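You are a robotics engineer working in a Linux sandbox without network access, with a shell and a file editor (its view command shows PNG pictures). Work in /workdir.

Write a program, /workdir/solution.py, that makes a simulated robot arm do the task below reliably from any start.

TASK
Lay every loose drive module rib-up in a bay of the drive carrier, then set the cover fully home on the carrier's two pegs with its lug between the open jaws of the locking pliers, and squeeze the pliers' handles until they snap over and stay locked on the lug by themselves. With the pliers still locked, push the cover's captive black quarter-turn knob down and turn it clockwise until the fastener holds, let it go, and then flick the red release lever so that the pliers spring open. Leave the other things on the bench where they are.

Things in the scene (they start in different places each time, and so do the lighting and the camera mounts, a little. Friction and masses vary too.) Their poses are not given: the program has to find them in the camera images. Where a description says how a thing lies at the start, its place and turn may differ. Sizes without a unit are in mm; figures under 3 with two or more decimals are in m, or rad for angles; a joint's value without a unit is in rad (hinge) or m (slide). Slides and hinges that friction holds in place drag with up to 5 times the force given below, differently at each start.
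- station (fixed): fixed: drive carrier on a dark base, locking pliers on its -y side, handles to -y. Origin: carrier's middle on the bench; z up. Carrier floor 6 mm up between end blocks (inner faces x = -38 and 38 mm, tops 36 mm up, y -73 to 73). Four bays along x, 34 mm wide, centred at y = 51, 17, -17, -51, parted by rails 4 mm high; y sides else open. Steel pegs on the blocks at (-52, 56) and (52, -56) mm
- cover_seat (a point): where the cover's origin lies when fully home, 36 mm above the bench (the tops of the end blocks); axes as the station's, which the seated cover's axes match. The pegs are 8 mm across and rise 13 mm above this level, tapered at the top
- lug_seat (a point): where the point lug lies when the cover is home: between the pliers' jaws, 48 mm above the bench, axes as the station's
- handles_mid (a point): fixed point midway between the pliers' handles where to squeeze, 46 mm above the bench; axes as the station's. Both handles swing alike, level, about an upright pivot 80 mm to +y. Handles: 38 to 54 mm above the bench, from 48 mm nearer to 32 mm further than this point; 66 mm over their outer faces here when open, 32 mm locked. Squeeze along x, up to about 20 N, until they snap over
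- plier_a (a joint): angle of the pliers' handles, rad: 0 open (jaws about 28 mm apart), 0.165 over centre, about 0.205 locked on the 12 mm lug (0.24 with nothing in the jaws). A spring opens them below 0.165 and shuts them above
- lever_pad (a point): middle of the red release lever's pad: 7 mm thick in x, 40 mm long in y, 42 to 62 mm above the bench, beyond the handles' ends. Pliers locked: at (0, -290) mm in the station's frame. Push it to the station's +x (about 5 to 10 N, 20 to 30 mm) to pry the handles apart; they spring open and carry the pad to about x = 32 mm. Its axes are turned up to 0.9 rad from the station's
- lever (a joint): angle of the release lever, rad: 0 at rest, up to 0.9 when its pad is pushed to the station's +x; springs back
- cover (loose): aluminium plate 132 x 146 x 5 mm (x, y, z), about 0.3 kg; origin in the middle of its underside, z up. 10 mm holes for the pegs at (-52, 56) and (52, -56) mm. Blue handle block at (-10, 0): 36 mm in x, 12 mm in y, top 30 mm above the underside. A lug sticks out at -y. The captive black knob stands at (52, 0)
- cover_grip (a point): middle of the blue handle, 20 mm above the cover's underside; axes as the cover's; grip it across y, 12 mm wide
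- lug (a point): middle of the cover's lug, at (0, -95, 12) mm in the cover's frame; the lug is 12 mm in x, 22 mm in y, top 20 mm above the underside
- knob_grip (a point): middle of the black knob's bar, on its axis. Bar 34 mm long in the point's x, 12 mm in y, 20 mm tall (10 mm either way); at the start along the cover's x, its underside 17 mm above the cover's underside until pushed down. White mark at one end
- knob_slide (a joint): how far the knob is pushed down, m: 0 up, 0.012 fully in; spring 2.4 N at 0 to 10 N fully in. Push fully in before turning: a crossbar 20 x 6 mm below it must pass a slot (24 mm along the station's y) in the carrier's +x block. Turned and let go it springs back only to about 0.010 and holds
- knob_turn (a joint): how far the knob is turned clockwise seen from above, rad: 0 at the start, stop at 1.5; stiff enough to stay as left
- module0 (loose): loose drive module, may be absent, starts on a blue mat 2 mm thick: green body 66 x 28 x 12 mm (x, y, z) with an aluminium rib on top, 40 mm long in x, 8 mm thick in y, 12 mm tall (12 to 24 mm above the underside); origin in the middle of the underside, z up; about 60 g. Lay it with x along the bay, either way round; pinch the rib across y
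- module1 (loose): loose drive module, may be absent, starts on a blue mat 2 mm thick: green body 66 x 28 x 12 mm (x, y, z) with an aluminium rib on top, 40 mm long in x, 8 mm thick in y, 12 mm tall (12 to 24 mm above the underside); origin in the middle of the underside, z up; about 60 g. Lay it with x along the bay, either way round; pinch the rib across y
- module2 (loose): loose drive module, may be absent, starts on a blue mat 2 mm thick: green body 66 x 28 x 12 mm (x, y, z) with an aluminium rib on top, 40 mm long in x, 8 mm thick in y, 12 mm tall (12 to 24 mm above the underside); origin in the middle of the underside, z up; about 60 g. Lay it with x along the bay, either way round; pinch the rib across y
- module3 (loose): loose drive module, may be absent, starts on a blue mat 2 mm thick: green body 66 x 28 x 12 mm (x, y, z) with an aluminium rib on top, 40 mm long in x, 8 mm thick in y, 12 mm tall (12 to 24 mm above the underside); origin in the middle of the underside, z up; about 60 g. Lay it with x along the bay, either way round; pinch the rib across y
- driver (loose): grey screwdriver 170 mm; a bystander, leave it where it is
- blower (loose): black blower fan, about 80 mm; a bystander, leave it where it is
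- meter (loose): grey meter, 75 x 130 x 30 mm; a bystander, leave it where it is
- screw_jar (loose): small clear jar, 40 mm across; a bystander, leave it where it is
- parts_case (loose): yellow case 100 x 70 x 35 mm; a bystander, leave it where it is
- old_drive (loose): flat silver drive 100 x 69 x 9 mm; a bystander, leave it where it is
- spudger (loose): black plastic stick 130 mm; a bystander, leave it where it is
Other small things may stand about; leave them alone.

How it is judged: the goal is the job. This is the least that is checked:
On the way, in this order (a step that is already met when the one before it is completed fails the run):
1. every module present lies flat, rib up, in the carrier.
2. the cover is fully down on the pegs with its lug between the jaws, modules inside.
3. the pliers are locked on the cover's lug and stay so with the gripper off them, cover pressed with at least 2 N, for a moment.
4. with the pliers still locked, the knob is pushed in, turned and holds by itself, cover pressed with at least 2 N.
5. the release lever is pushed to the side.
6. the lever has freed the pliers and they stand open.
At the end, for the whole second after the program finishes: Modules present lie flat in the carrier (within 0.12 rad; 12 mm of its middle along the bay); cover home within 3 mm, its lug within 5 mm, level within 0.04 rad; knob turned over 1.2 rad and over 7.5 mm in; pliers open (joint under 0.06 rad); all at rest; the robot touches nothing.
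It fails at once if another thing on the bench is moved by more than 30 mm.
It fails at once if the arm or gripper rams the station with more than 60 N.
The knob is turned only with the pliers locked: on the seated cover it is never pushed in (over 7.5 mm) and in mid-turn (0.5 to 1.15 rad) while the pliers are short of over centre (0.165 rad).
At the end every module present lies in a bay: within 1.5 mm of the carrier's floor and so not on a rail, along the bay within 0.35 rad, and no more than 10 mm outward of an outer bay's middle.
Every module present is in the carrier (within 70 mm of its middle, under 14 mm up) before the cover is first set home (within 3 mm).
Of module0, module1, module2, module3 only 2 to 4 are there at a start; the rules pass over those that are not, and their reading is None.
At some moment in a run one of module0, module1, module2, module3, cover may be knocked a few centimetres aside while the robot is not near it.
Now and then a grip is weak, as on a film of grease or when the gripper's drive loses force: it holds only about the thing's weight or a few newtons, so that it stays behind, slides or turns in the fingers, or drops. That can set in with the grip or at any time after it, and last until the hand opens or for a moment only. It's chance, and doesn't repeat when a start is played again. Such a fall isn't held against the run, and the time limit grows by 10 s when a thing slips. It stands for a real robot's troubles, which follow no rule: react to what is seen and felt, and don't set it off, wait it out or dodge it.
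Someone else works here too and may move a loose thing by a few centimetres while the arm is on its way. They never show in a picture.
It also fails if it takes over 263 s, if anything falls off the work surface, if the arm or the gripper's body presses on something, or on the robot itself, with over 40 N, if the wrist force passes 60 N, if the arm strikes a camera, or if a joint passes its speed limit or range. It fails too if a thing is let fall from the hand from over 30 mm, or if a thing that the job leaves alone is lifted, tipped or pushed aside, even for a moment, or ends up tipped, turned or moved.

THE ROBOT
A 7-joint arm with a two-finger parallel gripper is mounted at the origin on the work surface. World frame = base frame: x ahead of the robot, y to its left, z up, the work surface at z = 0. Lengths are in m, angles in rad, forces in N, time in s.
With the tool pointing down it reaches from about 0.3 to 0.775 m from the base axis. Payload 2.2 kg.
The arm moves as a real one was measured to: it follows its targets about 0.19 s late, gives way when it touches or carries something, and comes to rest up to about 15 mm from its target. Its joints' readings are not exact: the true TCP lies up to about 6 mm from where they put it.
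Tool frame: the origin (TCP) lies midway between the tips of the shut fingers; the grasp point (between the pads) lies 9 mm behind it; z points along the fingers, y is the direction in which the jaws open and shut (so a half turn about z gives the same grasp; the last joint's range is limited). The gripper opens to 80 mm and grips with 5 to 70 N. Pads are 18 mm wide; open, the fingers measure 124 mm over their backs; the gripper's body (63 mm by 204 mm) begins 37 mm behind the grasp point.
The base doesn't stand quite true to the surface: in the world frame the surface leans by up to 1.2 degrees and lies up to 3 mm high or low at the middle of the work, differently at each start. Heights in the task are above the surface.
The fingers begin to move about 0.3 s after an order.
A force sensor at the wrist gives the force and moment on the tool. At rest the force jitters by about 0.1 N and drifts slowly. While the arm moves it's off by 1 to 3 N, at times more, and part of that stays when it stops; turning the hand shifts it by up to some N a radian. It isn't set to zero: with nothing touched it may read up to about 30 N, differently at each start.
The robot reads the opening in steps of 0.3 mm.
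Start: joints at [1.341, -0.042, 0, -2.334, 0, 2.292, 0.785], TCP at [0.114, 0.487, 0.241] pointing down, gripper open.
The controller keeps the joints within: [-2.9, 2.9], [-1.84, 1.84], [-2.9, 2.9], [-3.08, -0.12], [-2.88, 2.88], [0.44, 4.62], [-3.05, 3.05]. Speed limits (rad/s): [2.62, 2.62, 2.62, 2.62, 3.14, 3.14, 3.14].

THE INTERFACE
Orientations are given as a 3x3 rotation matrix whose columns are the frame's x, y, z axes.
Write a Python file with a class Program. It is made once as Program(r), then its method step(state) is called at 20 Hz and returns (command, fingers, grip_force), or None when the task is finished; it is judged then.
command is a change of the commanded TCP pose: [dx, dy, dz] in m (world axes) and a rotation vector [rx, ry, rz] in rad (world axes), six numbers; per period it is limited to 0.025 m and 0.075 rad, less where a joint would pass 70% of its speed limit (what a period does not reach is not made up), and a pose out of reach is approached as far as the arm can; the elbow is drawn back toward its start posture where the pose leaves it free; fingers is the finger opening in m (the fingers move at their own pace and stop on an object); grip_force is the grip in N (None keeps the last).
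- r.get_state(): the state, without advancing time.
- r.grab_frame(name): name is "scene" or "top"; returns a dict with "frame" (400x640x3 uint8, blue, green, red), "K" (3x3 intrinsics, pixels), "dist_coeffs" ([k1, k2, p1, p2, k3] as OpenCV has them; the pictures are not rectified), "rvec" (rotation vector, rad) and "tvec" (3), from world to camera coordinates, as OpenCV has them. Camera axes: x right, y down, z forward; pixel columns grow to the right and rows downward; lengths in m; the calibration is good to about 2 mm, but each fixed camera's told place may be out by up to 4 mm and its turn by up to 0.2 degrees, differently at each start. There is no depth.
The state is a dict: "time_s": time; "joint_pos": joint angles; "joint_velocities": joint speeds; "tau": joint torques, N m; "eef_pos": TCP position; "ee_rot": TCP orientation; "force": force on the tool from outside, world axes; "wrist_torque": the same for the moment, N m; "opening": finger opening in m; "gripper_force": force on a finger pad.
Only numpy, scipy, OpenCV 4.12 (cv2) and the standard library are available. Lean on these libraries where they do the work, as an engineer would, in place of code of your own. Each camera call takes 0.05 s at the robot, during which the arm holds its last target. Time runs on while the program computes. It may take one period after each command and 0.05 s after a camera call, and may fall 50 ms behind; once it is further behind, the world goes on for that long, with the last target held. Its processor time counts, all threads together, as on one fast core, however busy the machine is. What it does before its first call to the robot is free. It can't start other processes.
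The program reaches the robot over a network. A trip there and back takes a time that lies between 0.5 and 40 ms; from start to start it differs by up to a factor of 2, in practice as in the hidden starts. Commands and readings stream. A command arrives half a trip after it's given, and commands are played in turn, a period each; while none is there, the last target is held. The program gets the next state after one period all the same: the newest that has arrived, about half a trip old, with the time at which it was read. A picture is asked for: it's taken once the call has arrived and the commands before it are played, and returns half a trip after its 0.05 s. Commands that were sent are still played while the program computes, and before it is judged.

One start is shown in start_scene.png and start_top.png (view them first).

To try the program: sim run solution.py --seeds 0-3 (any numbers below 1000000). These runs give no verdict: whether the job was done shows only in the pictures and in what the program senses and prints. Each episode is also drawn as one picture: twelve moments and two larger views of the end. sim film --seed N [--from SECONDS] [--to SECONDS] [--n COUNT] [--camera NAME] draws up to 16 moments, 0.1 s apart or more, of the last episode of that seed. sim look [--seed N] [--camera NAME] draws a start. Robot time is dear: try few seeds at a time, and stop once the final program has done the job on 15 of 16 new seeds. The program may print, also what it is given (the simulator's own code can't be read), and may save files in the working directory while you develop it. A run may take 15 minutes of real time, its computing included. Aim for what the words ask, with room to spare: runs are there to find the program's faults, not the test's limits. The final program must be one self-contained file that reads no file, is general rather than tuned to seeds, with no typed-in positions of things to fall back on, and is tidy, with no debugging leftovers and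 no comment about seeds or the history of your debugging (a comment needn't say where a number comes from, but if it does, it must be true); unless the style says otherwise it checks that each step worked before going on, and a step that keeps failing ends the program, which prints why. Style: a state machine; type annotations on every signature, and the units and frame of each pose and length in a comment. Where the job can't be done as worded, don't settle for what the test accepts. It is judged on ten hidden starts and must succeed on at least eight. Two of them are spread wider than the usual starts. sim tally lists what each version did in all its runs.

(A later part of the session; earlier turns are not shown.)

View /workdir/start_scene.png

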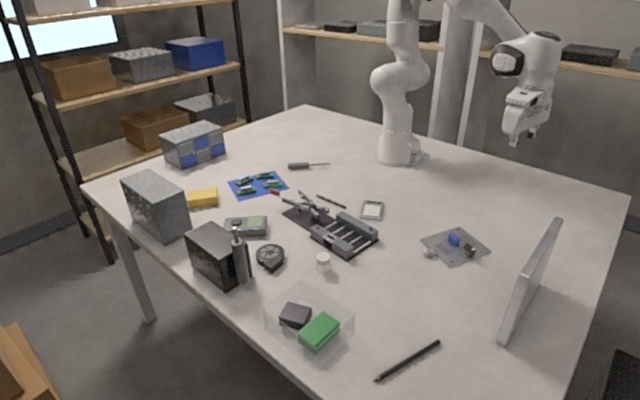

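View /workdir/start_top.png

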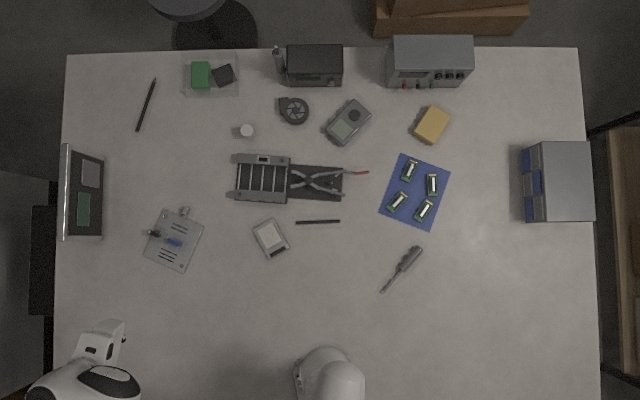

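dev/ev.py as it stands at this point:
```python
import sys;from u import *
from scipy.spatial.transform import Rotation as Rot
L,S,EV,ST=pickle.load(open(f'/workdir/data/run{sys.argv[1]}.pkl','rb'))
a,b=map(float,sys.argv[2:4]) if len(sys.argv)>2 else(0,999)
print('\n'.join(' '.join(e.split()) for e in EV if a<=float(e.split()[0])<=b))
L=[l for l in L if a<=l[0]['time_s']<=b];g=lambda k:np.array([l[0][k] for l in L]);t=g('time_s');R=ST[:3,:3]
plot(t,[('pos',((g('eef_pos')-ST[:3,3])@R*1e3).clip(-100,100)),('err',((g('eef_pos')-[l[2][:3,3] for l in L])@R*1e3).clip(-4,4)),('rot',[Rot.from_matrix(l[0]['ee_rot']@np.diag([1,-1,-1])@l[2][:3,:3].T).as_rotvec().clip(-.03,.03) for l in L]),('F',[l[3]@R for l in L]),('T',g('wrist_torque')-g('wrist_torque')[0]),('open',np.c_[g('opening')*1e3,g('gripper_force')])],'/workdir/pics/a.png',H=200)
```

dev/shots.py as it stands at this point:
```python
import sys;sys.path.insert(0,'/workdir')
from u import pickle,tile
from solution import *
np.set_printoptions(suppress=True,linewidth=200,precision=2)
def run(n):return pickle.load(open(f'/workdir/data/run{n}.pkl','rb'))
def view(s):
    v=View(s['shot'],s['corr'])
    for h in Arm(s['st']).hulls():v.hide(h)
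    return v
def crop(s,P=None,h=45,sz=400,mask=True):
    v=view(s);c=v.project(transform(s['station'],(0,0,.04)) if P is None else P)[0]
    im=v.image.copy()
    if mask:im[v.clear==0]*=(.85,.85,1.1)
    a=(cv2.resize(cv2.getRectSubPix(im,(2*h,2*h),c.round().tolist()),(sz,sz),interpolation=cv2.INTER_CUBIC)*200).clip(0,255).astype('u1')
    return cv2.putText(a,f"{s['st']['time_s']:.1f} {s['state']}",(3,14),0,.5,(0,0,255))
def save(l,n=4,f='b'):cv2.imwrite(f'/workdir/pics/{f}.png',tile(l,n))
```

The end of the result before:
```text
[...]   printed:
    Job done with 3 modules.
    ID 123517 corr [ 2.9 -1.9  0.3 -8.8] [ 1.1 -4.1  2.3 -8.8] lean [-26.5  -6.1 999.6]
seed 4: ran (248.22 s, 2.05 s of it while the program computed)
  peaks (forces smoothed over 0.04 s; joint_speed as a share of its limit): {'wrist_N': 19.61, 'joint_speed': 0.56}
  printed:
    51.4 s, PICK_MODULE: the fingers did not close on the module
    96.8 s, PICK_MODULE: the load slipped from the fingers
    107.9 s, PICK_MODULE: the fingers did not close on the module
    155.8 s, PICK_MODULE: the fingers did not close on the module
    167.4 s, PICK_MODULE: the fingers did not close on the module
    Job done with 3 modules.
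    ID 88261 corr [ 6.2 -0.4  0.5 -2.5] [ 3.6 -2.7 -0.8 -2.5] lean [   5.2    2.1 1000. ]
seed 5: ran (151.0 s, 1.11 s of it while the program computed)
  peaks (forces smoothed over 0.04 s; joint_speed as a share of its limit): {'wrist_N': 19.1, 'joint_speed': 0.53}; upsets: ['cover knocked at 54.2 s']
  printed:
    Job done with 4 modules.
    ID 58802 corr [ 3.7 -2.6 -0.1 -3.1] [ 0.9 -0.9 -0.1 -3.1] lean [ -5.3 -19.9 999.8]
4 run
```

```bash
cd /workdir/dev; for s in 2 4 3; do echo "--- $s"; python3 ev.py $s 0 $([ $s = 3 ] && echo 150 || echo 125) | grep -v ==; done; python3 -c "
from shots import *
o=[]
for n in(2,4):o+=[crop(s,h=32,sz=260) for s in run(n)[1] if s['state']=='TAKE_STOCK' and s['cam']=='top'][1:7]
save(o,6)"
```

View /workdir/pics/b.png

```text
--- 2
5.3 touch [-52.9 -50.2 37.8 7.4 4. ] F[-5.1 -0.5 11.2]
9.2 touch [-53.7 -91.8 28. -0.8 5. ] F[-1. -5.4 1.8]
13.8 touch [-31.5 -55.1 28.2 -1.9 10. ] F[ 4.2 -0.4 -2.2]
16.7 touch [-28.3 55.2 27.6 -1.3 10.7] F[ 3.8 -0.1 -1.9]
20.4 touch [51.5 59.3 38.5 2. 2.4] F[-3.4 -1.3 5.9]
23.9 touch [-52.4 30.1 37.3 -0.1 0.2] F[-2.8 -0.6 5.2]
26.9 find_modules [ 35.1 -471.6 2. -468.3 0. ] 0.93 [ 91.5 -569.8 2. -493.2 0. ] 0.91 [ 7.8 -548.3 2. 31.4 0. ] 0.89 [ 127.8 -506.9 2. 2477. 0. ] 0.83
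32.3 touch [ 34.9 -471.4 15.5 -468.5 1.3] F[-1.5 1.7 5.6]
33.1 close 7.6 40N F[-0.1 0.3 0.3]
40.2 touch [ 0.6 51.3 17.8 -0.5 2.8] F[-1.3 -0.8 4.5]
43.5 find_modules [ 91.5 -569.7 2. -493.8 0. ] 0.91 [ 8.1 -548.2 2. -3115.9 0. ] 0.88 [ 127.5 -506.8 2. 2471.1 0. ] 0.84 [ 1.4 51.6 2. -28.4 0. ] 0.80
49.3 touch [ 127.5 -506.6 15.9 -668.4 1.1] F[-0.9 0.9 4.3]
50.0 close 7.6 40N F[ 0.2 -0.2 0.3]
57.3 touch [ 0.3 17.2 17.8 -0.1 1.7] F[-1.4 -0.5 5.3]
60.6 find_modules [ 91.4 -569.7 2. -497.5 0. ] 0.92 [ 7.7 -548.1 2. 31.8 0. ] 0.89 [ 1.4 51.8 2. -25.3 0. ] 0.83
66.3 touch [ 7.7 -547.9 16. 32.9 1.7] F[-1.1 1.3 4.8]
67.0 close 7.6 40N F[-0.2 -0. -0.2]
73.1 touch [ 0.5 16.5 41.6 -6.3 6. ] F[-1.1 -0.9 5.5]
75.3 touch [ 5.5 18.2 41.7 5.2 7.1] F[-0.9 -0.4 4.9]
77.7 touch [-4.4 15.6 41.7 -1. 2.1] F[-1.2 -1.1 5.9]
79.9 touch [12.4 17.3 45.4 0.1 6.1] F[-1.3 -0.1 4.4]
84.4 touch [-8.1 16.3 44.7 -3.6 4.7] F[-2.9 -2.3 7.7]
85.5 touch [-7.9 16.3 44.4 -2.4 5.4] F[-1.6 -0. 7.6]
88.6 find_modules [ 91.5 -569.6 2. -496. 0. ] 0.92 [ 1.2 51.9 2. -12.3 0. ] 0.84
94.4 touch [ 91.1 -569.6 16.3 -494.3 0.5] F[-1.4 1.2 4.8]
95.2 close 7.6 40N F[-0.4 -0.2 0.9]
103.3 touch [ 1.6 17. 65.4 -2.5 5.1] F[ 0.6 -0.3 4.2]
107.3 touch [ 5.9 17.6 66. -1.1 3.7] F[-0.9 -0.5 5.1]
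109.8 touch [-5.2 16.9 66. 0.1 1.4] F[-1.6 -0.3 5.9]
113.0 touch [10.9 18.1 66. 2.8 5.5] F[-1.5 -0.2 5.3]
115.6 touch [-11. 17.8 66. -0.8 1.8] F[-1.6 -0.2 5.2]
116.5 touch [-10.5 18. 65.9 -0.8 3.9] F[-1.9 -0.2 6.3]
119.5 find_modules [ 1.4 51.9 2. -6.9 0. ] 0.81
121.6 find_modules [ 1.6 51.9 2. -7.4 0. ] 0.81
--- 4
4.9 touch [-53.2 -50.3 40.6 1.8 3. ] F[-5.2 -1.5 10.6]
9.0 touch [-54.2 -88.1 28.9 -0.8 4.7] F[-0.8 -4.8 2. ]
13.1 touch [-23.2 -54.4 27.8 0.2 9.8] F[ 3.7 -0.4 -1.6]
16.1 touch [-28.7 55.5 27.2 -2. 12. ] F[ 4.4 0.1 -2. ]
19.9 touch [51.8 59.7 35.2 0.6 1.2] F[-2.1 -0.8 4.8]
23.6 touch [-51.7 29.4 35.7 -1.5 0.4] F[-2. -1.3 4.6]
26.7 find_modules [ 50.8 -458.8 2. -249.7 0. ] 0.97 [ -43. -519.5 2. 243.6 0. ] 0.95 [ 55.7 -537.3 2. -133.8 0. ] 0.83
32.0 touch [ 50.5 -458.8 14.7 -249.7 1.8] F[-2.2 0.8 6.2]
32.7 close 7.6 40N F[ 0. -0.1 0.2]
40.2 touch [ 0.4 51.4 18. -1.2 2.7] F[-1.1 -0.6 4.3]
43.7 find_modules [ -43. -519.5 2. 242. 0. ] 0.95 [ 47.2 -536.2 2. -143.2 0. ] 0.93 [ 2. 35.4 2. 3.4 0. ] 0.82
50.5 touch [ 1.7 33.1 29.6 6.1 3.2] F[-1.4 -0.6 5.1]
51.4 close 0.5 3N F[-0.8 3.6 5.3]
54.6 find_modules [ -43. -519.5 2. 243.4 0. ] 0.95 [ 47.3 -536.2 2. -142.9 0. ] 0.92 [ 3.4 50. 2. 3120.7 0. ] 0.80
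62.7 touch [ 4.3 50.3 17.7 -19.6 3. ] F[-1. -0.7 4.5]
63.5 close 7.6 40N F[-0.2 0.1 2.5]
69.4 touch [ 0.2 -50.4 17.8 0.8 2.4] F[-1.5 -0.5 5.2]
72.8 find_modules [ -43. -519.5 2. 239.2 0. ] 0.95 [ 47.5 -536.2 2. -145.4 0. ] 0.92 [ -0.3 -51.8 2. -6.5 0. ] 0.88
78.1 touch [ -43. -519.4 14.9 240. 3.1] F[-2.3 1.8 7.6]
78.8 close 7.6 40N F[ 0. -0.2 0. ]
86.6 touch [ 0.7 51.7 17.9 -1.5 4. ] F[-1. -0.4 4.9]
90.1 find_modules [ 47.5 -536.1 2. -140.3 0. ] 0.91 [ -0.3 -51.9 2. -7.9 0. ] 0.87 [-0.5 52.2 2. 1.5 0. ] 0.83
95.5 touch [ 47.2 -536. 15.1 -139.5 1. ] F[-1.5 0.8 5. ]
96.2 close 7.9 22N F[-0.5 0. 0.6]
100.1 find_modules [ 48. -533.2 2. -130.9 0. ] 0.91 [ -0.2 -51.8 2. -12. 0. ] 0.88 [-1.6 35.7 2. 13.5 0. ] 0.84
107.0 touch [-2.2 33.4 29.5 14.1 1.9] F[-1.9 -1.4 6.3]
107.9 close 0.5 2N F[-1.4 3.4 5. ]
111.1 find_modules [ 48. -533.2 2. -131.1 0. ] 0.91 [ -0.3 -51.9 2. -5.6 0. ] 0.87 [ 0.7 49.8 2. -12.6 0. ] 0.81
118.8 touch [ 1.5 49.9 17.7 -12.3 2.6] F[-1.1 -0.9 4.7]
119.6 close 7.6 40N F[ 0.3 -0.3 2.3]
--- 3
5.6 touch [-53.3 -49.9 38. -0.2 1.5] F[-5.8 -0.8 10.6]
9.7 touch [-53.7 -89. 28. -0.1 6.6] F[-0.6 -2.1 1.3]
14.0 touch [-27.5 -55.8 27.8 -2.1 10.9] F[ 4.2 0. -1.5]
17.0 touch [-27.8 54.9 27.1 -1.6 13.8] F[ 4.4 0.7 -2.3]
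20.7 touch [51.9 59.4 39.5 0.1 1.5] F[-3.3 -1.2 6.6]
24.2 touch [-51.9 30.3 36.5 -0.4 0.3] F[-2. -0.3 3.7]
27.3 find_modules [-130.2 -449.9 2. -27.6 0. ] 0.92 [ -8.3 -493.1 2. 702.6 0. ] 0.89 [ -45. -420. 2. -3131.3 0. ] 0.88
32.6 touch [ -45.1 -420. 14.6 11.7 1.3] F[-1.5 0.4 4.6]
33.5 close 7.6 40N F[ 0. -0.2 0.3]
41.3 touch [ 0.7 51.2 18. -3.8 3.2] F[-0.8 -0.1 3.5]
44.9 find_modules [-129.5 -449.9 2. 3129. 0. ] 0.91 [ 1.7 50.8 2. -5.1 0. ] 0.91 [ -7.7 -492.5 2. -2431.7 0. ] 0.89
50.2 touch [-129.9 -450. 14.7 -11.9 1.8] F[-1.8 0.9 5.9]
51.0 close 7.6 40N F[ 0.1 -0.1 0.2]
58.4 touch [ 0.2 17.1 21.9 -5.5 2.4] F[-0.9 -0.4 4. ]
59.7 touch [ 0.3 16.8 17.8 1.4 1.2] F[-0.8 -0.4 3.9]
63.1 find_modules [ 1.6 50.9 2. -18.6 0. ] 0.91 [ 1.9 15.9 2. -22.6 0. ] 0.91 [ -8.2 -493.1 2. 705.4 0. ] 0.89
68.8 touch [ -7.9 -493.1 14.8 705.1 1.8] F[-1. 0.9 4.2]
69.6 close 7.6 40N F[0.3 0.4 1.6]
76.9 touch [ 1. -16.7 18. -0.6 4.1] F[-1.2 -0.1 4.9]
80.4 find_modules [ 1.9 16.1 2. -10.8 0. ] 0.92 [ 1.6 50.8 2. -12.6 0. ] 0.91
80.4 find_cover [ -164.2 335.2 0. -2105.8 0. ] 0.83
82.6 find_modules [ 0.6 -17.2 2. -35.1 0. ] 0.93 [ 1.8 16.1 2. -6.9 0. ] 0.91 [ 1.6 50.8 2. -8.5 0. ] 0.91
82.6 find_cover [ -164.2 335.3 -0. -2104.8 0. ] 0.83
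89.0 touch [-162.1 338.8 6. 1035.4 0.8] F[-1.7 -1.6 5.6]
89.8 close 11.7 65N F[-0.4 -0.7 1.5]
94.2 find_held [-2.2 -0.7 70.4 1.7 29.1] 0.83 from [-2.4 -0.7 71.6 1.5 15.5]
97.5 touch [ -3.1 0.3 42.7 3135.4 37.3] F[-0.7 -0.3 3.2]
98.4 press [ -3.2 0.3 41.8 3136.1 38.4] F[-1.6 -0.1 9.8]
110.0 close 30.0 40N F[ 1.1 -3.5 0.9]
119.7 close 11.7 60N F[-0.8 0.2 1.7]
121.7 press [51.3 0.4 47.3 0.4 7.5] F[-3.6 -0.3 19. ]
126.9 close 0.5 0N F[-1.3 -0.3 -0.2]
129.2 touch [ 50.6 0.6 63.1 -1478. 5.6] F[-2.3 -0.1 4.3]
132.6 find_knob_turn 1.5
```

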